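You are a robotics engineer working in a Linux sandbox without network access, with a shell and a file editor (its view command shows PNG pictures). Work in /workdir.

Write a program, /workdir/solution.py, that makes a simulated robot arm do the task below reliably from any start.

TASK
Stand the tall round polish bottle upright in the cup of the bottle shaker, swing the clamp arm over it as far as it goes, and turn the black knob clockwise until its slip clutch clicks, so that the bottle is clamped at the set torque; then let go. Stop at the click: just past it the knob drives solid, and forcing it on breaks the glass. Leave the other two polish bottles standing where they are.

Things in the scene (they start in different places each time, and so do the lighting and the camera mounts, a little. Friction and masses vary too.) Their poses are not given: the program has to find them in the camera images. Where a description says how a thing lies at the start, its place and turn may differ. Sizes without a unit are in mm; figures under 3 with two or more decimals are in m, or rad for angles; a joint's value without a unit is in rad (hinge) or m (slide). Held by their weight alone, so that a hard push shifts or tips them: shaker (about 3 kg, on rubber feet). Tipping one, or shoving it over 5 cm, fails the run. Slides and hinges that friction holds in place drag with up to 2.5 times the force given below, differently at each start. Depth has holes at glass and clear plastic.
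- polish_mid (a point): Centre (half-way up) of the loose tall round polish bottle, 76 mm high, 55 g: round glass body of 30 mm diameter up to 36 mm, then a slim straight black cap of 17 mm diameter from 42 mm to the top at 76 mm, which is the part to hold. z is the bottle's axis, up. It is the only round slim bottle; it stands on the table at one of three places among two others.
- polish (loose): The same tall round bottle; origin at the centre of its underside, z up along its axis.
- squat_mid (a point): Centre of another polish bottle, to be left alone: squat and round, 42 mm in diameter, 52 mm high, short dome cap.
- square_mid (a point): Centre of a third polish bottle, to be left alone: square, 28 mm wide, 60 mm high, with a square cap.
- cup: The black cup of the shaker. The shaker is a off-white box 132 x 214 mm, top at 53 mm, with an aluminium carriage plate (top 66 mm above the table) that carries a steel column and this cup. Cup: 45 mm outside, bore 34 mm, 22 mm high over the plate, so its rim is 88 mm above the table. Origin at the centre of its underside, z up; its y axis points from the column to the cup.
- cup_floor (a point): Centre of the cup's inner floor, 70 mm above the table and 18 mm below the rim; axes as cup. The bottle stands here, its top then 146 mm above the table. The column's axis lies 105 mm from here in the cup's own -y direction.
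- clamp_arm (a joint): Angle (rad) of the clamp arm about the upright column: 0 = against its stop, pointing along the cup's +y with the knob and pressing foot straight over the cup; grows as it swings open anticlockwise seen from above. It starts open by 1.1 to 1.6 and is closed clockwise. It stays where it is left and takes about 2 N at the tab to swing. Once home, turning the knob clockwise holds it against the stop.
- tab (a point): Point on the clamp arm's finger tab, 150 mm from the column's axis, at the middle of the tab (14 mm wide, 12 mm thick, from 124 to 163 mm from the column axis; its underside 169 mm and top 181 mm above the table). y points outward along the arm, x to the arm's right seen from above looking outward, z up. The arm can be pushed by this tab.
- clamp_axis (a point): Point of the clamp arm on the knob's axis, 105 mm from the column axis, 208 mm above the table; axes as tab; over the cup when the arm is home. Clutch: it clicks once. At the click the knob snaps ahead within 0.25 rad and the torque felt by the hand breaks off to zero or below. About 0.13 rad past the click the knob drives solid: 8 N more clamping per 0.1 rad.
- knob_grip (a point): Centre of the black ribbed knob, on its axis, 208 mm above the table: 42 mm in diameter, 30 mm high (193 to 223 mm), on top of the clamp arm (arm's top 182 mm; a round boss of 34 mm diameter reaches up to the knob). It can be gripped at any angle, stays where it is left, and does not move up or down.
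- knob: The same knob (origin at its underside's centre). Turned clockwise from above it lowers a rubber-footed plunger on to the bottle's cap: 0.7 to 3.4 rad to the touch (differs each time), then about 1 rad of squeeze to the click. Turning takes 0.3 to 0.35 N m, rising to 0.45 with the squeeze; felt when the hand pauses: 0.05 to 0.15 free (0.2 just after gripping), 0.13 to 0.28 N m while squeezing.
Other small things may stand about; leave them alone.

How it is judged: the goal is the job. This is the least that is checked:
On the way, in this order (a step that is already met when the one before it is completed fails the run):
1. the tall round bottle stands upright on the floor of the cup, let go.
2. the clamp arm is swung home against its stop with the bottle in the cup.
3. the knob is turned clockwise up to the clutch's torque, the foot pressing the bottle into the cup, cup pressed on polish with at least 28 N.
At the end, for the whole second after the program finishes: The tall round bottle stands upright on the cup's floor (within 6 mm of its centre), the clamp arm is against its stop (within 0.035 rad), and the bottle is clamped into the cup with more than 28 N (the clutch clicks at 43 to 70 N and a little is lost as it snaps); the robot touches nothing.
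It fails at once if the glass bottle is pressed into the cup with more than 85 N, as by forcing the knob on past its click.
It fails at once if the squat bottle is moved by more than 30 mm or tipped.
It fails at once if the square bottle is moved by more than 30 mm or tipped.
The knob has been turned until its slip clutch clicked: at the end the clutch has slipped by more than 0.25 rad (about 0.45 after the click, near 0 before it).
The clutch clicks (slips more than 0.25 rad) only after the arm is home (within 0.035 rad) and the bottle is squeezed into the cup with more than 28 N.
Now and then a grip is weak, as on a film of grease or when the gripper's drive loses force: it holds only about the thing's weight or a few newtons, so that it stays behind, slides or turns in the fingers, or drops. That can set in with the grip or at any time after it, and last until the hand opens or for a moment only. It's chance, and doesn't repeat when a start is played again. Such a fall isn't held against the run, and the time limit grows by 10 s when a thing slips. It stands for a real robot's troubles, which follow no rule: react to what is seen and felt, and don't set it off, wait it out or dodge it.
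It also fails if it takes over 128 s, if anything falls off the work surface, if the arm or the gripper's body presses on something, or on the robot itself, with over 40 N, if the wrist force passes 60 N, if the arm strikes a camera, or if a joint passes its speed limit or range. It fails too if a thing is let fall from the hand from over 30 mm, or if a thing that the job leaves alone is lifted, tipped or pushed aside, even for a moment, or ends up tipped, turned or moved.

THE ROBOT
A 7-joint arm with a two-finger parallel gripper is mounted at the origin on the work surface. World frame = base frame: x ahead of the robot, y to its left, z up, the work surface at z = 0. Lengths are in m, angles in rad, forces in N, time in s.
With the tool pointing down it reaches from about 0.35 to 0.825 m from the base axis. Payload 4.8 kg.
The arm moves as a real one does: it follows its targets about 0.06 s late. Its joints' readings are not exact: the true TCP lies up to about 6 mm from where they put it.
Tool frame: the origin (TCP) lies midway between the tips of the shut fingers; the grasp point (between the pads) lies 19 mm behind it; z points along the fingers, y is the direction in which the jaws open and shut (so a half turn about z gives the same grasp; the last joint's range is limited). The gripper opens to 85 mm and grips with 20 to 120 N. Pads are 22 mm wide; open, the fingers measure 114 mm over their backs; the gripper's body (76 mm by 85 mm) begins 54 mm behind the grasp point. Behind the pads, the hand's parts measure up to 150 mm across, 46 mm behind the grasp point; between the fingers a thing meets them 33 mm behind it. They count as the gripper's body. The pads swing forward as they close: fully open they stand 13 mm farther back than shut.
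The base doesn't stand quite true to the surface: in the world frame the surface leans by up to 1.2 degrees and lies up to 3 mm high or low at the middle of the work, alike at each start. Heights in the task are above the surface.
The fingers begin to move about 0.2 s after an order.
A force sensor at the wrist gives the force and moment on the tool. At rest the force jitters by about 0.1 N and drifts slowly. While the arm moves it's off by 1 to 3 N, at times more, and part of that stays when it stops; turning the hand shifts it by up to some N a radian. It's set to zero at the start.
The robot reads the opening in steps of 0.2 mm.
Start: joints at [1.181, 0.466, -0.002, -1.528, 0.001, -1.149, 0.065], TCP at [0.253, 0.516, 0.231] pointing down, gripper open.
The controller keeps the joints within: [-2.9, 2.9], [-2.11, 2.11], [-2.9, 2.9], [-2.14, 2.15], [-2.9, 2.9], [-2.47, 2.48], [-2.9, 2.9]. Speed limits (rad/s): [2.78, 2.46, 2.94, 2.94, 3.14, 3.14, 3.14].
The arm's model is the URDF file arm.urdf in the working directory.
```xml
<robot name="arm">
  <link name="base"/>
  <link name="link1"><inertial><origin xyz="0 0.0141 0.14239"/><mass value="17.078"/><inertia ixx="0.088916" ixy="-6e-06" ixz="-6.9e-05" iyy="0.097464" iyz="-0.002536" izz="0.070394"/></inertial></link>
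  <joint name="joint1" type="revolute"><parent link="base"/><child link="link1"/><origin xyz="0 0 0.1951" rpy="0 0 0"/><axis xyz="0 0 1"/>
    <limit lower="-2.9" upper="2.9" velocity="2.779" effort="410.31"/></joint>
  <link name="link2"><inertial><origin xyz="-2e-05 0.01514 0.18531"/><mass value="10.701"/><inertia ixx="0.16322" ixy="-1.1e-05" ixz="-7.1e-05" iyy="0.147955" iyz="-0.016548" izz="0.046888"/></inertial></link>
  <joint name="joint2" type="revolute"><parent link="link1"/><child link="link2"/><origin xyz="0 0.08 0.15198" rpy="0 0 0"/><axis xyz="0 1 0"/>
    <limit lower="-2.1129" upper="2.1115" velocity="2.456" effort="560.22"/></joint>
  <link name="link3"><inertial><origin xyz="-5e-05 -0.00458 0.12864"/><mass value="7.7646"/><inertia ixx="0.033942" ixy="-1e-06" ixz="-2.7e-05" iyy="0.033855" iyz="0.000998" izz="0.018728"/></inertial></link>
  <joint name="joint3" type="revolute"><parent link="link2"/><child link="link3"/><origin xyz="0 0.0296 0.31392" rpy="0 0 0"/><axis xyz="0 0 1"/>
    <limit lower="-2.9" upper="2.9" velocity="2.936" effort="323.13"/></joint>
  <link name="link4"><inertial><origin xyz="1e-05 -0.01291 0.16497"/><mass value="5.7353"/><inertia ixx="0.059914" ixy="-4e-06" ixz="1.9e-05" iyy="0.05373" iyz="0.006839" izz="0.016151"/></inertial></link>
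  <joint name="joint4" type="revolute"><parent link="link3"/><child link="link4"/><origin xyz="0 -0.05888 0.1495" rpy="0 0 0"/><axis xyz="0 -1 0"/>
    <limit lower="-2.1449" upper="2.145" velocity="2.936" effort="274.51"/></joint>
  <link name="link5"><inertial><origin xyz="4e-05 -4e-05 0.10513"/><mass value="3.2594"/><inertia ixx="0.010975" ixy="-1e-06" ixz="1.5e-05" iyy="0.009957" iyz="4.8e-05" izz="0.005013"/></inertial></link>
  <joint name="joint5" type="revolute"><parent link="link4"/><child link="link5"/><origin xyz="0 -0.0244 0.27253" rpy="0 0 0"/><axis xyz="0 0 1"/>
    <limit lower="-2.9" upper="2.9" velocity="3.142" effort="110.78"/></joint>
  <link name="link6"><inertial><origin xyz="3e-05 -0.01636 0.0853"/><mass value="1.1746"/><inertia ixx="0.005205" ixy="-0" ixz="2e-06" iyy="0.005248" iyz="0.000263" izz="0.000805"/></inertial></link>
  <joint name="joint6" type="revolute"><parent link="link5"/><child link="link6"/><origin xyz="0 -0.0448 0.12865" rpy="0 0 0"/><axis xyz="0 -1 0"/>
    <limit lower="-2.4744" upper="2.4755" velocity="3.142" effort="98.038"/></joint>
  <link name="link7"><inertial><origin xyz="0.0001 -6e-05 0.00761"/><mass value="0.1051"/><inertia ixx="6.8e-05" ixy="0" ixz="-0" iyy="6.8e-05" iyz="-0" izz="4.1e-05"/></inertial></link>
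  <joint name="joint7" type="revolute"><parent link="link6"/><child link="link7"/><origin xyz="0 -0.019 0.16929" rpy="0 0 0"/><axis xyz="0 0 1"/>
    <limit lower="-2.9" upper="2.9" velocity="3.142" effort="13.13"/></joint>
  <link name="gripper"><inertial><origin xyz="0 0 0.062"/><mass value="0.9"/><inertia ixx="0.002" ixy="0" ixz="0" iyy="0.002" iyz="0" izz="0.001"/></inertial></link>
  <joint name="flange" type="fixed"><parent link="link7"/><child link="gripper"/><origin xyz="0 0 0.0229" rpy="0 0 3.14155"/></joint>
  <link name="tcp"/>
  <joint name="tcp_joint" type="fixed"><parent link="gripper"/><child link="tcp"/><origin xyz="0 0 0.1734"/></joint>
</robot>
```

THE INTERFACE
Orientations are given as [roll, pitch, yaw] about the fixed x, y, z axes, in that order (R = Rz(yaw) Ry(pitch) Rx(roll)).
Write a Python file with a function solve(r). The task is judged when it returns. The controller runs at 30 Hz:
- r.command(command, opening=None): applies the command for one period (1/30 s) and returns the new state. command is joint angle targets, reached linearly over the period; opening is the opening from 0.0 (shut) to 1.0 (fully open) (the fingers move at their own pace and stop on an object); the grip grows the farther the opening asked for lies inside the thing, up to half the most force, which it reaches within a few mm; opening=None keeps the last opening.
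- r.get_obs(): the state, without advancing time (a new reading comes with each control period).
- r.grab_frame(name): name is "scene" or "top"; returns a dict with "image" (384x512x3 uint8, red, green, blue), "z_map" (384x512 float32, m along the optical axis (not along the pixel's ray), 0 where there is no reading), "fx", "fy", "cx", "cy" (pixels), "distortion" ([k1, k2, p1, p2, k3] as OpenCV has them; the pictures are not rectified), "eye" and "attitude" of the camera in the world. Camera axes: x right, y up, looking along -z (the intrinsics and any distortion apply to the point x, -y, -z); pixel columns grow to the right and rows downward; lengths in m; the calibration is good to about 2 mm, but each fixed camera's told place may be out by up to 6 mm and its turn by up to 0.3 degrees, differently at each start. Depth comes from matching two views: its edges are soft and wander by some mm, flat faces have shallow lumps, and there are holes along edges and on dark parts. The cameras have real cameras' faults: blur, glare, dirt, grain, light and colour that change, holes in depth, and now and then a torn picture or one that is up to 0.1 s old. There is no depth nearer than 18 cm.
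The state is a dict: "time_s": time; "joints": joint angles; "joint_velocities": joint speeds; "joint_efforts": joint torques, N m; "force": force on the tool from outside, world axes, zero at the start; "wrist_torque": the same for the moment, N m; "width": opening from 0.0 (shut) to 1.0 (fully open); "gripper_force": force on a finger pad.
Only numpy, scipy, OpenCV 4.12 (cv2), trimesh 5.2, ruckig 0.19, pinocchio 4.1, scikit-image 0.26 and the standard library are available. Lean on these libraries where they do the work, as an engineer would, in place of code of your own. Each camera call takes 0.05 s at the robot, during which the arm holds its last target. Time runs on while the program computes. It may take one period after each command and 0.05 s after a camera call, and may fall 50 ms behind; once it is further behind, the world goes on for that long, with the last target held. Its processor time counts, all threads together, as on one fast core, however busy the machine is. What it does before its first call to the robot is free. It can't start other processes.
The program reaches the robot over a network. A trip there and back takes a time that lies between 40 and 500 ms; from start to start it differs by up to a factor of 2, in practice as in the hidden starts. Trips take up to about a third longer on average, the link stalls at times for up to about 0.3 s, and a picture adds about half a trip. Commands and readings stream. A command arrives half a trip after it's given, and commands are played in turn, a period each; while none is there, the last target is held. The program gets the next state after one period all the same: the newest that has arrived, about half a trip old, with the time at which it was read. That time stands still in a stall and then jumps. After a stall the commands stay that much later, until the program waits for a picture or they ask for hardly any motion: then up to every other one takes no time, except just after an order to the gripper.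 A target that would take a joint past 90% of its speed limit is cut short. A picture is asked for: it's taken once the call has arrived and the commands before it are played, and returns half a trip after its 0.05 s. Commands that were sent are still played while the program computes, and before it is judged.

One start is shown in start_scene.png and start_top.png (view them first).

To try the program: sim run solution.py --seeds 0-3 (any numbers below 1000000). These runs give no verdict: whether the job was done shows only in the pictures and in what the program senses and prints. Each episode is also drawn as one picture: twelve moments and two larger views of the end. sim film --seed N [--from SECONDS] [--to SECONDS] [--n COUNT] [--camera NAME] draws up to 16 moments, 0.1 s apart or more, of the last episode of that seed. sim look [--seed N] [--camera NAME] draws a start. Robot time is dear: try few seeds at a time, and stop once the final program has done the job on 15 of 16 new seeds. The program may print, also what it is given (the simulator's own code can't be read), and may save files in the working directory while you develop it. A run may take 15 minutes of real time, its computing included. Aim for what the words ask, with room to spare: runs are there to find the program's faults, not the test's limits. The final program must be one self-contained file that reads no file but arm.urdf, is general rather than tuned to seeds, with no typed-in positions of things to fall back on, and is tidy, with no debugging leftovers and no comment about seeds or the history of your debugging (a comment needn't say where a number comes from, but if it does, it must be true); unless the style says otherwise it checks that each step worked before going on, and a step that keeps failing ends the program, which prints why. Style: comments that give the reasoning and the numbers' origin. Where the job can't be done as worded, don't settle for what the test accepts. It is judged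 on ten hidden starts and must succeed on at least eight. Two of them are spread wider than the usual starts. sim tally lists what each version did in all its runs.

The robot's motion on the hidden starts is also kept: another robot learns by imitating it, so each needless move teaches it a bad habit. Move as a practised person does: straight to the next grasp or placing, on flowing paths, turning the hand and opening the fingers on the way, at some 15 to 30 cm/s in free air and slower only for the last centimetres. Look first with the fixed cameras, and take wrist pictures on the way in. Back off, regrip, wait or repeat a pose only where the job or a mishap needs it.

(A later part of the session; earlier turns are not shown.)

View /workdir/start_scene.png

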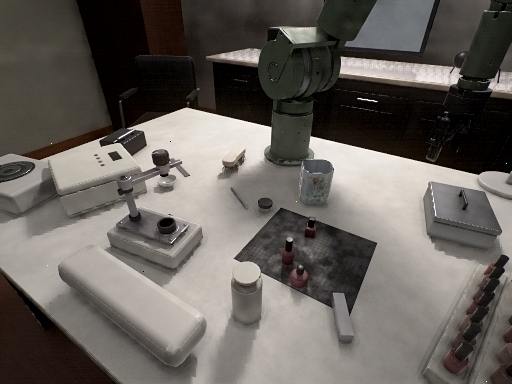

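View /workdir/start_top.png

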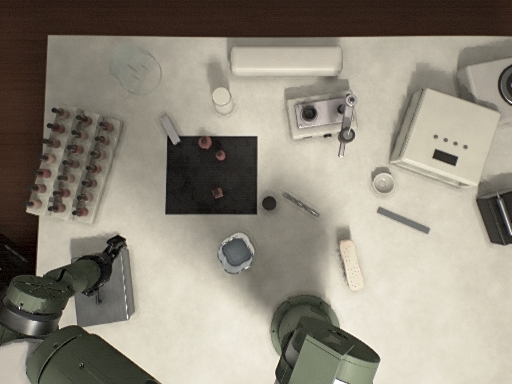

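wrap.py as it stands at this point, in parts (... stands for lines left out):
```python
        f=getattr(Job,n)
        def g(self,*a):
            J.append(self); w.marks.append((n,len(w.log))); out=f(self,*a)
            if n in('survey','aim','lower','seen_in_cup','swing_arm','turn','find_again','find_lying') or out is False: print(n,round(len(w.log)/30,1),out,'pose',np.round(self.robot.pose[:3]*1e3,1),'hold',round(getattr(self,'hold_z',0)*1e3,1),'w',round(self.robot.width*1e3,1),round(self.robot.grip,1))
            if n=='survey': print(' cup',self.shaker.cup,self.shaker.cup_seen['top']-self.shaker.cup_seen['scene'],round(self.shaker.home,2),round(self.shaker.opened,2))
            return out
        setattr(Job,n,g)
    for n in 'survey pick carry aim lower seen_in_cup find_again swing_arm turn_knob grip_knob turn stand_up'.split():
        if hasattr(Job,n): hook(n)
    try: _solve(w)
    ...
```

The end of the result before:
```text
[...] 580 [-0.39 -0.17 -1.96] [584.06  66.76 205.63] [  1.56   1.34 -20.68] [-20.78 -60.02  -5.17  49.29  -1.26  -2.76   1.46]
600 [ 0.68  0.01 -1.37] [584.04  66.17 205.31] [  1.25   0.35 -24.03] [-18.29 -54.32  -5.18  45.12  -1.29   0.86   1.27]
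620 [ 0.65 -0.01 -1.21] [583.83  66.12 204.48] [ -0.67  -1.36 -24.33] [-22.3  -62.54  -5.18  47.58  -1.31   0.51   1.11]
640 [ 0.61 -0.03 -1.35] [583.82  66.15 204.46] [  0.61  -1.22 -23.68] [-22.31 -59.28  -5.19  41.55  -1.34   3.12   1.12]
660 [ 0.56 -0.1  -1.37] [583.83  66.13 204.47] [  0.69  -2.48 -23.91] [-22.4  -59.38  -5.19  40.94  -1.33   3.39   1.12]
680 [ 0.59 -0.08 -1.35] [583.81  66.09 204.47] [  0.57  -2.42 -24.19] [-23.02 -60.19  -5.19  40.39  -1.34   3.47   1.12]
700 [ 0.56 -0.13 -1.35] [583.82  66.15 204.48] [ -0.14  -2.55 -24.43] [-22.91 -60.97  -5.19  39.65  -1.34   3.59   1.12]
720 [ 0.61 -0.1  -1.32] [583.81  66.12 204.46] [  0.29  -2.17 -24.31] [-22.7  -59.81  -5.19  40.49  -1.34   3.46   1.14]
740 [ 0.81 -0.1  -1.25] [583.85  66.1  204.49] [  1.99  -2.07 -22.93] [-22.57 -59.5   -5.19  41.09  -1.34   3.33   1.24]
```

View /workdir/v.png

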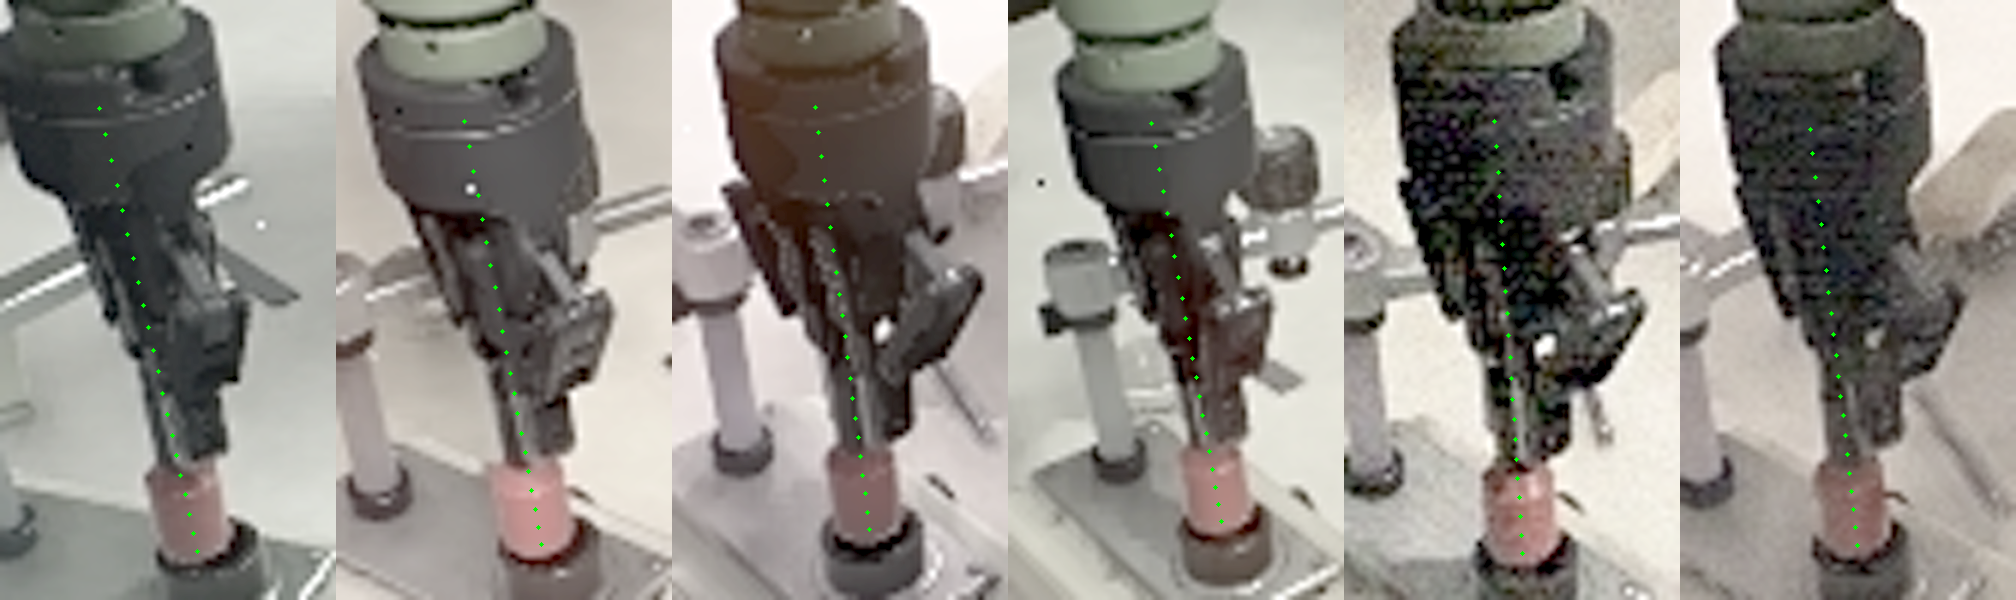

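```bash
cd /workdir; python - <<'E'
s=open('solution.py').read()
def rep(a,b,n=1):
    global s
    assert s.count(a)>=1,a
    s=s.replace(a,b)
def between(a,b,new):
    global s
    i=s.index(a); j=s.index(b,i); s=s[:i]+new+s[j:]

rep('''SENSOR_Z = 0.189 ''','''# The joint readings miss the place the cameras see by much the same at each start. From where the cap
# sat in the pads and where the knob was felt, they run ahead by this turn about the base and this shift.
READING_TURN = -0.007
READING_SHIFT = np.array([0.0025, 0.0005, 0.0])

SENSOR_Z = 0.189 ''')
rep('''CAP_GRIP = 0.0150     # a light grip, so that a blocked bottle slides in the pads before the force gets large
''','''CAP_FIRM = 0.012      # far enough inside the cap for the full grip, about 60 N
CAP_LIGHT = 0.0158    # about 17 N: a blocked bottle slides in the pads before the force gets large
''')
rep("KNOB_GRIP = 0.035     #","KNOB_FIRM = 0.035     #"); rep("KNOB_GRIP","KNOB_FIRM")
rep('''TABLE_P = TABLE_MID - TABLE_R @ TABLE_MID
''','''TABLE_P = TABLE_MID - TABLE_R @ TABLE_MID
ARM_R = Rotation.from_euler("z", READING_TURN).as_matrix() @ TABLE_R  # the table frame as the joints read it
ARM_P = TABLE_P + READING_SHIFT
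''')
rep("p, jaws = TABLE_R.T @ (hand.translation - TABLE_P), TABLE_R.T @ hand.rotation[:, 1]","p, jaws = ARM_R.T @ (hand.translation - ARM_P), ARM_R.T @ hand.rotation[:, 1]")
rep('''        p = TABLE_P + TABLE_R @ target[:3]
        R = TABLE_R @ Rotation.from_euler("ZXY", [target[3], np.pi, target[4]]).as_matrix()
''','''        p, R = ARM_P + ARM_R @ target[:3], ARM_R @ hand_axes(target)
''')
between("def grasp_yaw(","def height_along(",'''def find_lying(scene, top, before):
    """The middle of the fallen bottle's body and the bearing of its cap, or None.

    It is the one red thing lying where the first pictures (before) had bare table.
    """
    def fresh(cam):
        was_bare = ndimage.maximum_filter(np.nan_to_num(before[cam.name]), 3) < 0.010
        p = cam.points[was_bare & (cam.height > 0.012) & (cam.height < 0.038)]
        return p[in_reach(p), :2]

    points = [fresh(scene), fresh(top)]
    for spot in top.red_spots() + scene.red_spots():
        near = [p[np.linalg.norm(p - spot, axis=1) < 0.07] for p in points]
        if sum(np.sum(np.linalg.norm(p - spot, axis=1) < 0.02) for p in near) < 50:
            continue
        # The cap is the part that sticks out beyond the body.
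        out = np.concatenate(near) - spot
        out = out[np.linalg.norm(out, axis=1) > 0.032]
        if len(out) < 10:
            continue
        rough = bearing(np.median(out, axis=0))

        def fit(angle):
            lay = Rotation.from_euler("ZY", [angle, np.pi / 2]).as_matrix()
            base = np.r_[spot - BODY_MID * heading(angle), BODY_R]
            xy, scores = zip(*(cam.match_bottle(base, 4, lay=lay) for cam in (scene, top)))
            middle = np.mean(xy, 0) + BODY_MID * heading(angle)
            # Each camera's cap points should lie on the axis through its own sight of the body.
            aside = np.concatenate([((p - at) @ heading(angle + np.pi / 2))[(p - at) @ heading(angle) > 0.045]
                                    for p, at in zip(near, xy)])
            return middle, np.mean(scores), np.median(aside) if len(aside) else 0.0

        angle = rough + fit(rough)[2] / 0.04
        middle, score, _ = fit(angle)
        if score > 0.6:
            return middle, angle
    return None


def hand_room(obstacles, at):
    """The gap, up to 15 mm, between the obstacles and the hand at this pose, opened for the cap."""
    near = obstacles[np.linalg.norm(obstacles[:, :2] - at[:2], axis=1) < 0.25]
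    # Soft depth reads small things too low, and the top camera sees only tops: raise them and fill in below.
    near = np.concatenate([(near + 0.012 * UP) * [1, 1, share] for share in (1.0, 0.7, 0.4)])
    local = (near - at[:3]) @ hand_axes(at)
    room = 0.015
    # Half width, half length along the jaws, and start behind the TCP of the fingers, their links and the body.
    for width, length, start in ((0.012, CAP_OPENING / 2 + 0.015, 0.0), (0.02, 0.068, 0.035), (0.045, 0.045, 0.07)):
        outside = np.c_[np.abs(local[:, :2]) - [width, length], local[:, 2] + start]
        room = np.linalg.norm(np.maximum(outside, 0), axis=1).min(initial=room)
    return room


def apart_from(obstacles, xy, radius):
    return obstacles[np.linalg.norm(obstacles[:, :2] - xy, axis=1) > radius]


''')
rep('''def find_lying(scene, top, before):
    """The middle of the fallen bottle's body and the bearing of its cap, or None.

    It is the one red thing lying where the first pictures (before) had bare table.
    """''','''def find_lying(scene, top, before):
    """The middle of the fallen bottle's body and the bearing of its cap, or None.

    It is the one red thing lying where the first pictures' heights (before) show bare table.
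    """''')
rep("BODY_R, CAP_R, BOTTLE_H = 0.015, 0.0085, 0.076","BODY_R, BODY_MID, CAP_R, BOTTLE_H = 0.015, 0.020, 0.0085, 0.076")
rep('''    def match_bottle(self, base, reach, body=BODY):
        """Match the tall bottle's red outline within reach pixels of base; returns its xy and the correlation."""
        zoom, middle = 4, base + 0.02 * UP
''','''    def match_bottle(self, base, reach, body=BODY, lay=np.eye(3)):
        """Match the red of the tall bottle, turned by lay, within reach pixels of base.

        Returns the base's xy and the correlation.
        """
        zoom, middle = 4, base + BODY_MID * lay[:, 2]
''')
rep("self.project(part + base)","self.project(part @ lay.T + base)")
rep("return self.locate(anchor + np.array(at) / zoom - reach, middle[2]), score","return self.locate(anchor + np.array(at) / zoom - reach, middle[2]) - (middle - base)[:2], score")
rep('''def pose(xy, z, yaw, tilt=0.0):
    """A hand pose: the TCP, the bearing of the pads' width, and the lean about the jaws' axis."""
    return np.array([xy[0], xy[1], z, yaw, tilt])


''','')
rep('''TABLE_R = tilt_between''','''def pose(xy, z, yaw, tilt=0.0):
    """A hand pose: the TCP, the bearing of the pads' width, and the fingers' lean towards that bearing."""
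    return np.array([xy[0], xy[1], z, yaw, tilt])


def hand_axes(at):
    return Rotation.from_euler("ZXY", [at[3], np.pi, at[4]]).as_matrix()


TABLE_R = tilt_between''')
rep('''    def move(self, legs''','''    def can_follow(self, legs):
        """Whether the legs stay within the joints' ranges and 80% of their speeds."""
        q = self.q
        for target in self.plan(legs):
            q, last = self.solve(target, q), q
            if q is None or (np.abs(q - last) > 0.8 * DT * self.model.velocityLimit).any():
                return False
        return True

    def move(self, legs''')

between("class Job:","def solve(r):",'''class Job:
    def __init__(self, r):
        self.robot = Robot(r)
        self.out_of_sight = self.robot.target.copy()  # the hand starts clear of both cameras' view of the work
        self.scene, self.top = Camera(r, "scene"), Camera(r, "top")
        self.shaker, self.first_place = self.survey()
        self.first_heights = {cam.name: cam.height for cam in (self.scene, self.top)}
        self.obstacles = apart_from(self.top.obstacles(), self.first_place, 0.027)
        # The hand is wound anticlockwise on its first move, ready for the tab and the knob.
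        self.place_yaw = bearing(self.shaker.cup) + WOUND
        self.hold_z = HOLD_Z
        self.turned = 0.0

    def run(self):
        bottle = self.first_place
        for _ in range(4):
            if self.pick(bottle) and self.carry() and self.insert() or self.fell_into_cup():
                return self.clamp(self.swing_arm())
            bottle = self.find_again(bottle)
        raise Failure("the bottle keeps getting away")

    def survey(self):
        """Find the shaker and the bottle, with new pictures if these ones leave doubt."""
        for _ in range(4):
            try:
                shaker = Shaker(self.scene, self.top)
                bottle = find_standing(self.scene, self.top, shaker)
                if bottle is not None:
                    return shaker, bottle
                trouble = Failure("the tall bottle is not seen")
            except Failure as failure:
                trouble = failure
            self.scene.look()
            self.top.look()
        raise trouble

    # ---- the bottle

    def empty_handed(self):
        return self.robot.width < self.robot.opening + 0.0008 and self.robot.grip < 0.3

    def grip_cap(self):
        """Close on the cap, and once more if the grip comes out weak; returns whether it is in the fingers."""
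        robot = self.robot
        for last_try in (False, True):
            robot.opening = CAP_FIRM
            robot.wait(2.0, lambda: robot.width < 2 * CAP_R + 0.001)
            if robot.wait(0.5, lambda: robot.grip > 45) or last_try or self.empty_handed():
                break
            robot.opening = 2 * CAP_R + 0.008
            robot.wait(2.0, lambda: robot.width > 2 * CAP_R + 0.005)
        return 2 * CAP_R - 0.003 < robot.width < 2 * CAP_R + 0.001

    def pick(self, xy):
        """Take the standing bottle by its cap; returns whether it is in the fingers."""
        robot = self.robot
        wanted = min(self.place_yaw, bearing(xy) + WOUND)
        near = self.obstacles[np.linalg.norm(self.obstacles[:, :2] - xy, axis=1) < 0.1]
        yaw = max(wanted - np.arange(0, np.pi, 0.15),  # a radian less winding is worth 2 mm more room
                  key=lambda yaw: hand_room(near, pose(xy, HOLD_Z, yaw)) + 0.002 * yaw)
        above = max(0.115, height_along(self.obstacles, xy + 0.06 * unit(robot.target[:2] - xy), xy, 0.05) + 0.02)
        robot.opening = CAP_OPENING
        robot.move([(pose(xy, above, yaw), FREE_SPEED), (pose(xy, 0.085, yaw), 0.18), (pose(xy, HOLD_Z, yaw), 0.08)])
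        held = self.grip_cap()
        # The bottle still stands on the table, so from here on its height is known through the hand's.
        self.hold_z = robot.pose[2]
        return held

    def carry(self):
        """Bring the bottle over the cup; returns False if it is lost on the way."""
        robot, cup = self.robot, self.shaker.cup
        xy, yaw = robot.target[:2], robot.target[3]
        short = cup + 0.02 * unit(xy - cup)
        z = self.hold_z + max(height_along(self.obstacles, xy, short, 0.035), RIM_Z) + 0.02
        return robot.move([(pose(xy, self.hold_z + 0.01, yaw), 0.1), (pose(xy, z - 0.01, yaw), FREE_SPEED),
                           (pose(short, z, self.place_yaw), FREE_SPEED),
                           (pose(cup, self.hold_z + HOVER_Z, self.place_yaw), 0.07)], abort=self.empty_handed)

    def aim(self):
        """Where the hand must be for the hovering bottle to be over the bore.

        Colour gives the bottle's place across the view. Along the view a pixel is 5 mm, so that is taken
        from the bottle's lower edge, which stands out sharply against the black cup.
        """
        robot, cup = self.robot, self.shaker.cup_seen["scene"]
        robot.wait(0.13)  # a picture may be 0.1 s old
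        for _ in range(2):
            self.scene.look()
            robot.read()
            z = robot.pose[2] - self.hold_z
            xy, match = self.scene.match_bottle(np.r_[cup, z], 6)
            if match < 0.75:
                continue
            edge, fit = self.scene.fit_outline(solid([(BODY_R, z), (BODY_R, z + 0.03)]), xy, (2.5, 1.5), True)
            miss = cup - (edge if fit > 0.6 else xy)
            # A bottle that has slid down in the pads looks nearer to the camera. The hand's errors explain
            # about 9 mm of miss at most, so beyond that only the part across the view is believed.
            view = unit(self.scene.eye[:2] - cup)
            if abs(miss @ view) > 0.009:
                miss -= (miss @ view) * view
            return robot.pose[:2] + miss
        return self.shaker.cup  # unseen, but felt in the fingers: the rest is left to touch

    def lower(self, xy):
        """Lower the bottle at xy until it bears on something; returns the force and moment then felt."""
        robot = self.robot
        robot.opening = CAP_LIGHT
        force0, moment0 = robot.force.copy(), robot.moment.copy()
        target, speed, bearing_for = robot.target.copy(), 0.0, 0.0
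        for _ in range(round(12 / DT)):
            force, moment = robot.force - force0, robot.moment - moment0
            side = robot.side_force(moment, HOLD_Z)
            rubbing = np.linalg.norm(side) > max(0.4, 0.7 * force[2])
            # A weak grip gives way at a few N, so a small force that lasts counts as well as a large one.
            bearing_for = bearing_for + DT if force[2] > 1.3 and not rubbing else 0.0
            z, z_read = target[2] - self.hold_z, robot.pose[2] - self.hold_z
            if force[2] > (10 if rubbing else 4) or bearing_for > 0.3 or z < FLOOR_Z - 0.01 or self.empty_handed():
                break
            if rubbing:  # on the bore's edge or wall: give way towards the middle
                xy = xy + 0.003 * DT * unit(side)
            way = xy - target[:2]
            target[:2] += unit(way) * min(0.25 * np.linalg.norm(way), 0.02 * DT)
            # Creep where the rim and the floor are due, and go no more than 2 or 3 mm past them unseen.
            if z_read > RIM_Z - 0.001:
                wanted = 0.015 if z > RIM_Z + 0.003 else 0.007
                lowest = RIM_Z + 0.005 if np.linalg.norm(way) > 0.002 else min(z_read, RIM_Z) - 0.003
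            else:
                wanted = 0.03 if z > FLOOR_Z + 0.005 else 0.007
                lowest = min(z_read, FLOOR_Z + 0.001) - 0.002
            speed += 0.4 * (wanted * (z > lowest) - speed)
            target[2] -= speed * DT
            robot.step(target)
        return force, moment

    def seen_in_cup(self):
        """Whether a new picture shows the bottle down in the cup, rather than on its rim or not at all."""
        self.scene.look()
        cup = self.shaker.cup_seen["scene"]
        down = self.scene.match_bottle(np.r_[cup, FLOOR_Z], 1, BODY_IN_CUP)[1]
        return down > max(0.6, self.scene.match_bottle(np.r_[cup, RIM_Z], 2)[1])

    def insert(self):
        """Stand the bottle on the cup's floor; returns False if it is lost."""
        robot = self.robot
        xy = self.aim()
        for _ in range(7):
            if self.empty_handed():
                return False
            force, moment = self.lower(xy)
            touch = robot.pose.copy()
            if self.empty_handed():
                return False
            robot.step(pose(robot.target, touch[2], self.place_yaw))
            if abs(touch[2] - self.hold_z - FLOOR_Z) < 0.003 and force[2] > 4 or self.seen_in_cup():
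                return True
            # It stands on the rim. The moment about its base shows on which side; step the other way.
            about_base = moment[:2] - (SENSOR_Z + HOLD_Z) * np.array([force[1], -force[0]])
            xy = touch[:2] - 0.003 * unit(np.array([-about_base[1], about_base[0]]))
            self.hold_z = touch[2] - RIM_Z
            robot.move([(pose(robot.target, touch[2] + 0.007, self.place_yaw), 0.03)])
            robot.wait(1.5, lambda: robot.pose[2] > touch[2] + 0.005)
        raise Failure("the bottle does not go into the cup")

    # ---- after a slip

    def fell_into_cup(self):
        return np.linalg.norm(self.robot.target[:2] - self.shaker.cup) < 0.03 and self.seen_in_cup()

    def still_standing(self, xy):
        """The bottle's place if a new picture shows it upright near xy, else None."""
        self.scene.look()
        seen, match = self.scene.match_bottle(np.r_[xy, 0], 6)
        if match > 0.8 and 0.069 < self.scene.top_near(seen) < 0.085:
            return self.shaker.common(self.scene, seen)
        return None

    def find_again(self, was):
        """Find the bottle after it got away, stand it up if it has fallen, and return its place."""
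        robot = self.robot
        robot.opening = CAP_OPENING
        robot.wait(0.3)
        if robot.target[2] < 0.12:
            robot.move([(pose(robot.target, 0.13, robot.target[3]), 0.2)])
        xy = self.still_standing(was)
        if xy is not None:
            return xy
        robot.move([(pose(robot.target, CLEAR_Z, robot.target[3]), FREE_SPEED), (self.out_of_sight, FREE_SPEED)])
        last = None
        for _ in range(8):
            self.scene.look()
            self.top.look()
            xy = find_standing(self.scene, self.top, self.shaker)
            if xy is not None:
                return xy
            lying = find_lying(self.scene, self.top, self.first_heights)
            if lying and last and np.linalg.norm(lying[0] - last[0]) < 0.003:  # it has stopped rolling
                return self.stand_up(*lying)
            last = lying
        raise Failure("the dropped bottle is not seen at rest on the table")

    def stand_up(self, middle, cap_bearing):
        """Stand the lying bottle up at its first place, and return where it then stands.

        The hand takes the cap leaning one way and makes a quarter turn about the jaws' axis, so that it
        leans the other way when the bottle is upright.
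        """
        robot, site = self.robot, self.first_place
        cap = middle + (HOLD_Z + 0.001 - BODY_MID) * heading(cap_bearing)
        high = max(height_along(self.obstacles, cap, site, 0.06) + 0.08, 0.14)

        def backed(at, distance):
            return at - np.r_[distance * hand_axes(at)[:, 2], 0, 0]

        def legs_for(take, put):
            """The legs to the cap, from there to the site, and away again."""
            over, away = backed(take, 0.06), backed(put, 0.05)
            return ([(pose(over, max(high, 0.17), *take[3:]), FREE_SPEED), (over, 0.2), (backed(take, 0.015), 0.1),
                     (take, 0.03)],
                    [(pose(cap, 0.05, *take[3:]), 0.1), (pose(cap, high, *take[3:]), 0.2),
                     (pose(site, high, *put[3:]), 0.2), (pose(site, put[2] + 0.01, *put[3:]), 0.12)],
                    [(away, 0.1), (pose(away, 0.13, *put[3:]), 0.2), (pose(site, 0.14, put[3]), 0.2)])

        options = []
        for lean in (0.75, 0.5):
            for side in (1, -1):  # either half turn of the hand gives the same grasp
                yaw = bearing(cap) + wrap(cap_bearing + (side > 0) * np.pi - bearing(cap))
                take = pose(cap, BODY_R - 0.002, yaw, side * lean)  # the lower corners 3 mm above the table
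                take_room = hand_room(self.obstacles, take)
                for swing in (0, 0.8, -0.8, 1.6, -1.6, 2.4, -2.4):
                    put = pose(site, HOLD_Z + 0.001, yaw + swing, side * (lean - np.pi / 2))
                    room = min(take_room, hand_room(self.obstacles, put))
                    if room > 0.002:
                        options.append((0.001 * (abs(swing) + abs(yaw - robot.target[3])) - room, legs_for(take, put)))
        legs = next((legs for _, legs in sorted(options, key=lambda o: o[0]) if robot.can_follow(sum(legs, []))), None)
        if legs is None:
            raise Failure("the fallen bottle lies where the hand cannot get at its cap")

        force0 = robot.force.copy()
        robot.move(legs[0], abort=lambda: robot.pose[2] < 0.06 and robot.force[2] - force0[2] > 10)
        if self.grip_cap() and robot.move(legs[1], abort=self.empty_handed):
            robot.opening = CAP_LIGHT
            robot.wait(1.0, lambda: robot.pose[2] < robot.target[2] + 0.002)
            force0 = robot.force.copy()
            while robot.force[2] - force0[2] < 2 and robot.target[2] > HOLD_Z - 0.012:
                robot.step(robot.target - pose((0, 0), 0.005 * DT, 0))
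            robot.opening = CAP_OPENING
            robot.wait(0.4)
            robot.move(legs[2])
        else:
            robot.opening = CAP_OPENING
            robot.move([(pose(robot.target, high, *robot.target[3:]), 0.2),
                        (pose(robot.target, high, robot.target[3]), 0.2)])
        xy = self.still_standing(site)
        return site if xy is None else xy

    # ---- the clamp

    def swing_arm(self):
        """Let go of the bottle and push the clamp arm home by its tab; returns the knob's place for the hand."""
        robot, shaker = self.robot, self.shaker
        radius = 0.153  # far enough out for the fingers to pass the knob
        across = heading(shaker.home + np.pi / 2)

        def astride(ahead):
            """The open hand over the tab, its trailing pad against it, with that much of the arc to go."""
            angle = shaker.home + ahead / radius
            pad = shaker.column + radius * heading(angle) + TAB_HALF * heading(angle + np.pi / 2)
            yaw = min(angle, bearing(shaker.column + radius * heading(shaker.home + shaker.opened)) + WOUND)
            return pose(pad - WIDE_OPENING / 2 * heading(yaw + np.pi / 2), 0.163, yaw)

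        released = robot.pose.copy()
        robot.opening = WIDE_OPENING
        robot.wait(0.3)  # the fingers start 0.2 s after the order
        ahead = shaker.opened * radius + 0.016  # come down well behind the tab
        first = astride(ahead)
        off = released[:2] + 0.03 * unit(first[:2] - released[:2])
        robot.move([(pose(released, 0.155, released[3]), 0.15), (pose(off, CLEAR_Z, released[3]), FREE_SPEED),
                    (pose(first, CLEAR_Z, first[3]), FREE_SPEED), (first, 0.17)])

        # The shaker starts to rock at about 9 N here, and the arm may drag with 5 N. So the stop is taken
        # as a rise of 2.5 N over the drag, and is neared at a crawl over the mm by which it is uncertain.
        moment0, speed, drags = robot.moment.copy(), 0.0, []
        for _ in range(round(15 / DT)):
            to_go = (robot.pose - astride(0))[:2] @ across
            pad = robot.pose[:2] + WIDE_OPENING / 2 * heading(robot.pose[3] + np.pi / 2)
            push = robot.side_force(robot.moment - moment0, -0.011) @ heading(bearing(pad - shaker.column) + np.pi / 2)
            if drags and to_go < 0.016 and push > np.median(drags) + 2.5:
                # The bottle's release fixed the cup along the jaws, and the stop now fixes it across the arm.
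                jaws = heading(released[3] + np.pi / 2)
                return np.linalg.solve([jaws, across], [jaws @ released[:2], across @ shaker.cup + to_go + 0.0005])
            if push > 0.7 and to_go < 0.1:
                drags.append(push)
            if len(drags) > 5 and min(drags[-5:]) > 10:
                raise Failure("the clamp arm is blocked short of its stop")
            if to_go < -0.016:
                break
            speed = min(speed + 0.35 * DT, np.clip(4 * (ahead - 0.006), 0.006, 0.17))
            if ahead > min(0.007, to_go - 0.005):
                ahead -= speed * DT
            robot.step(astride(ahead))
        raise Failure("the clamp arm's stop is not felt")

    def give_way(self, target, force0):
        """Shift the target the way the gripped knob pulls, keeping the arm lightly against its stop."""
        robot = self.robot
        pull = robot.force - force0 - np.r_[3 * heading(self.shaker.home + np.pi / 2), 0]
        pull -= np.clip(pull, -2, 2)  # as much as the reading may be off
        # The shift is counted from where the hand is read to be, as the joints stick for a mm or two.
        # Its size is about the give of hand and shaker: some 6 N per mm sideways and 25 N per mm upward.
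        target[:3] += 0.15 * (robot.pose[:3] + pull / [6e3, 6e3, 25e3] - target[:3])

    def grip_knob(self, force0):
        robot = self.robot
        target = robot.target.copy()
        for _ in range(round(2.5 / DT)):
            # Quickly up to the knob, then gently, so that a hand a little off centre does not jolt the shaker.
            robot.opening = max(robot.opening - DT * (0.1 if robot.opening > 0.05 else 0.03), KNOB_FIRM)
            if robot.grip > 1:
                self.give_way(target, force0)
            robot.step(target)
            if robot.width < 2 * KNOB_R and robot.grip > 40:
                break
        if not KNOB_FIRM + 0.002 < robot.width < 2 * KNOB_R + 0.002:
            raise Failure("the knob is not in the fingers")

    def clamp(self, knob):
        """Go from the tab to the knob, turn it until it clicks, and let go."""
        robot = self.robot
        yaw = bearing(knob) + WOUND  # leaves 5.3 rad of turn for the 4.4 rad that it takes at most
        back = robot.pose + pose(0.008 * heading(self.shaker.home + np.pi / 2), 0.004, 0.0)
        robot.move([(back, 0.05), (pose(back, CLEAR_Z, back[3]), FREE_SPEED), (pose(knob, CLEAR_Z, yaw), FREE_SPEED),
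                    (pose(knob, 0.205, yaw), 0.15), (pose(knob, KNOB_LOW + 0.001, yaw), 0.05)])
        force0 = robot.force.copy()
        for _ in range(5):
            self.grip_knob(force0)
            clicked = self.turn(force0, bearing(knob) - WOUND + 0.1)
            robot.opening = WIDE_OPENING
            if not robot.wait(2.0, lambda: robot.width > 2 * KNOB_R + 0.002):
                raise Failure("the fingers do not open")
            if clicked:
                robot.move([(pose(robot.target, CLEAR_Z + 0.01, robot.target[3]), 0.17)])
                return
            if robot.target[3] < bearing(knob) - WOUND + 1.0:  # the wrist has little turn left
                robot.move([(pose(robot.target, robot.target[2], robot.target[3] + np.pi), FREE_SPEED)])
        raise Failure("the knob does not click")

    def turn(self, force0, last_yaw):
        """Turn the gripped knob clockwise; returns True at the click, False if it needs a new grip.

        As measured, the torque rises to about 0.47 N m, has halved 0.07 rad past that peak and is about
        -0.2 N m at 0.2 rad. The knob drives solid only some 0.4 rad past the peak. So the target is kept at
        most 0.27 rad ahead of the last reading, except in the first 1.4 rad, where the click cannot come.
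        """
        robot = self.robot
        target, first_yaw, before = robot.target.copy(), robot.pose[3], self.turned
        sent, torques, lag, speed = [], [], 0.5, 0.0
        while target[3] > last_yaw:
            self.turned = before + first_yaw - robot.pose[3]
            lead = robot.pose[3] - target[3]
            lag += 0.05 * (max(np.sum(np.array(sent) < robot.pose[3] - 0.002), 4) * DT - lag)
            speed += 0.25 * ((1.1 if self.turned + lead < 1.0 else min(0.2 / lag, 0.7)) - speed)
            if lead < 0.27 or self.turned + lead < 1.4:
                target[3] -= speed * DT
            sent.append(target[3])
            self.give_way(target, force0)
            robot.step(target)
            # The torque needs a little turn to build up, and it sags whenever the hand pauses.
            if first_yaw - robot.pose[3] > 0.12 and (robot.turning() or robot.moment[2] < 0):
                torques.append(robot.moment[2])
                if torques[-1] < max(0.15, 0.5 * max(torques[-30:])):
                    outcome = self.follow_through(target, speed, max(torques[-30:]))
                    if outcome != "holding":
                        return outcome == "clicked"
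        return False

    def follow_through(self, target, speed, peak):
        """Turn a little past a break in the torque to tell its cause: "clicked", "slipping" or "holding" again."""
        robot = self.robot
        goal, lowest, turning = min(target[3], robot.pose[3] - 0.17), np.inf, [robot.moment[2]]
        for _ in range(round(3.0 / DT)):
            target[3] = max(target[3] - speed * DT, goal)
            robot.step(target)
            lowest = min(lowest, robot.moment[2])
            if robot.turning():
                turning.append(robot.moment[2])
            # Slipping pads still drag, so only the clutch can pull the hand ahead.
            if lowest < -0.08 and target[3] == goal:
                return "clicked"
            if robot.pose[3] < goal + 0.01:
                break
        if peak > 0.4 and lowest < 0 and robot.grip > 45:
            return "clicked"
        return "holding" if np.median(turning[-4:]) > 0.2 else "slipping"


''')
rep('''    def side_force(''','''    def turning(self):
        return self.state["joint_velocities"][6] > 0.12

    def side_force(''')
open('solution.py','w').write(s)
w=open('wrap.py').read()
w=w.replace("'survey pick carry aim lower seen_in_cup find_again swing_arm turn_knob grip_knob turn stand_up'","'survey pick carry aim lower seen_in_cup find_again swing_arm clamp grip_knob turn follow_through stand_up still_standing'")
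w=w.replace("'find_lying')","'stand_up','still_standing','follow_through')").replace("if n=='survey': print(' cup',self.shaker.cup,self.shaker.cup_seen['top']-self.shaker.cup_seen['scene'],round(self.shaker.home,2),round(self.shaker.opened,2))","if n=='survey': s=out[0]; print(' cup',s.cup,s.cup_seen['top']-s.cup_seen['scene'],round(s.home,2),round(s.opened,2))")
w=w.replace("print(n,round(len(w.log)/30,1),out,","print(n,round(len(w.log)/30,1),out[1] if n=='survey' else out,")
open('wrap.py','w').write(w)
E
cat > summ.py <<'E'
from plot import *
for k in sys.argv[1:]:
    d=load(k);mk=d['marks']+[('end',len(d['t']))];F=np.linalg.norm(d['F'],axis=1)
    o=' '.join(f"{a[0][:5]}:{F[a[1]+min(12,(b[1]-a[1])//2):b[1]+12].max():.0f}" for a,b in zip(mk,mk[1:]) if b[1]>a[1] and a[0] not in('aim','survey'))
    i=[i for m,i in mk if m=='turn']
    if i:
        T=d['T'][i[-1]:,2];y=d['pose'][i[-1]:,3];p=np.convolve(T,np.ones(3)/3,'same').argmax();o+=f" | peak {T[p]:.2f} at {y[0]-y[p]:.2f} min {T[p:].min():.2f} past {y[p]-d['cmd'][-1,3]:.2f} gfmin {d['gf'][i[0]+3:i[-1]+p].min():.0f}"
    print(k,o)
E
cat solution.py wrap.py > dev.py; sim run dev.py --seeds 7-9; python summ.py 6 7 8; python plot.py 6
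```

View /workdir/v.png

```text
seed 7: ran (33.27 s, 0.07 s of it while the program computed)
  peaks (forces smoothed over 0.04 s; joint_speed as a share of its limit): {'wrist_N': 31.61, 'joint_speed': 0.66}
  printed:
    survey 0.0 [0.4717 0.1763] pose [244.8 512.9 236. ] hold 0.0 w 85.0 0.0
     cup [ 0.676  -0.0379] [-0.0033 -0.0013] 1.41 1.24
    aim 5.3 [ 0.6752 -0.0372] pose [676.2 -37.6 150.6] hold 52.3 w 15.0 58.5
    lower 6.3 (array([0.1167, 0.681 , 4.6974]), array([ 0.0705, -0.0009,  0.0211])) pose [675.3 -37.8 141.2] hold 52.3 w 16.0 27.1
    seen_in_cup 6.3 False pose [675.4 -37.8 141.1] hold 52.3 w 16.0 27.2
    lower 9.3 (array([-2.9466, -0.5053,  4.7585]), array([-0.2587,  0.7583, -0.0303])) pose [674.6 -37.8 140.9] hold 53.2 w 16.0 27.9
    seen_in_cup 9.4 False pose [674.7 -37.8 140.8] hold 53.2 w 16.0 28.1
    lower 12.7 (array([-8.3574, -1.4894, 11.4643]), array([-0.5322,  1.8669, -0.0828])) pose [676.  -37.7 140.3] hold 52.9 w 16.0 29.2
    seen_in_cup 12.8 False pose [676.  -37.7 140.2] hold 52.9 w 16.0 29.4
    lower 16.2 (array([-2.4264, -5.8483, 12.2596]), array([-1.502 ,  0.6566, -0.0522])) pose [673.5 -36.1 123.5] hold 52.3 w 16.0 27.5
    swing_arm 22.8 [ 0.6813 -0.04  ] pose [713.3   3.7 163. ] hold 52.3 w 62.0 3.0
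    follow_through 28.0 clicked pose [681.4 -39.2 193.7] hold 52.3 w 39.5 61.4
    turn 28.0 True pose [681.4 -39.2 193.7] hold 52.3 w 39.5 61.4
    Done: the bottle is clamped and the clutch has clicked.
    log 8
seed 8: ran (26.74 s, 0.08 s of it while the program computed)
  peaks (forces smoothed over 0.04 s; joint_speed as a share of its limit): {'wrist_N': 20.67, 'joint_speed': 0.68}
  printed:
    survey 0.0 [0.402  0.2483] pose [244.9 512.9 236. ] hold 0.0 w 85.0 0.0
     cup [0.5892 0.0949] [-0.0028 -0.0018] 1.74 1.53
    aim 4.9 [0.5882 0.094 ] pose [589.2  95.5 150.1] hold 52.5 w 15.0 58.5
    lower 7.2 (array([-1.1084,  0.3973,  8.7936]), array([0.0565, 0.2054, 0.0042])) pose [587.6  93.8 123.4] hold 52.5 w 16.0 27.0
    swing_arm 13.2 [0.5876 0.0938] pose [603.3 146.1 162.9] hold 52.5 w 62.0 3.4
    follow_through 22.1 clicked pose [588.4  94.  194.7] hold 52.5 w 39.5 60.5
    turn 22.1 True pose [588.4  94.  194.7] hold 52.5 w 39.5 60.5
    Done: the bottle is clamped and the clutch has clicked.
    log 7
seed 9: ran (24.15 s, 0.08 s of it while the program computed)
  peaks (forces smoothed over 0.04 s; joint_speed as a share of its limit): {'wrist_N': 34.39, 'joint_speed': 0.68}
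  printed:
    survey 0.0 [0.5179 0.2847] pose [244.8 513.  236. ] hold 0.0 w 85.0 0.0
     cup [0.5507 0.0845] [0.0077 0.0009] 1.74 1.46
    aim 4.9 [0.5489 0.0843] pose [550.1  85.1 147.6] hold 51.7 w 16.4 14.1
    lower 7.6 (array([-0.3724,  0.0661,  5.8838]), array([-0.0132,  0.0015,  0.0115])) pose [549.2  84.3 122.3] hold 51.7 w 16.0 27.6
    swing_arm 13.8 [0.5509 0.084 ] pose [567.1 135.7 163. ] hold 51.7 w 62.0 2.7
    follow_through 19.2 clicked pose [550.9  84.  194.5] hold 51.7 w 39.5 61.0
    turn 19.2 True pose [550.9  84.  194.5] hold 51.7 w 39.5 61.0
    Done: the bottle is clamped and the clutch has clicked.
    log 6
seed 7 drawn, picture: /workdir/pics/film_17_7.png
seed 8 drawn, picture: /workdir/pics/film_17_8.png
seed 9 drawn, picture: /workdir/pics/film_17_9.png
3 run
6 pick:4 carry:4 lower:34 swing:34 clamp:17 grip_:16 turn:13 follo:8 | peak 0.47 at 1.40 min -0.22 past 0.27 gfmin 58
7 pick:23 carry:19 lower:12 swing:13 clamp:10 grip_:12 turn:17 follo:13 | peak 0.45 at 2.76 min -0.27 past 0.31 gfmin 59
8 pick:14 carry:4 lower:11 seen_:14 lower:23 seen_:26 lower:29 seen_:12 lower:32 swing:32 clamp:18 grip_:14 turn:11 follo:10 | peak 0.47 at 1.53 min -0.26 past 0.27 gfmin 61
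```

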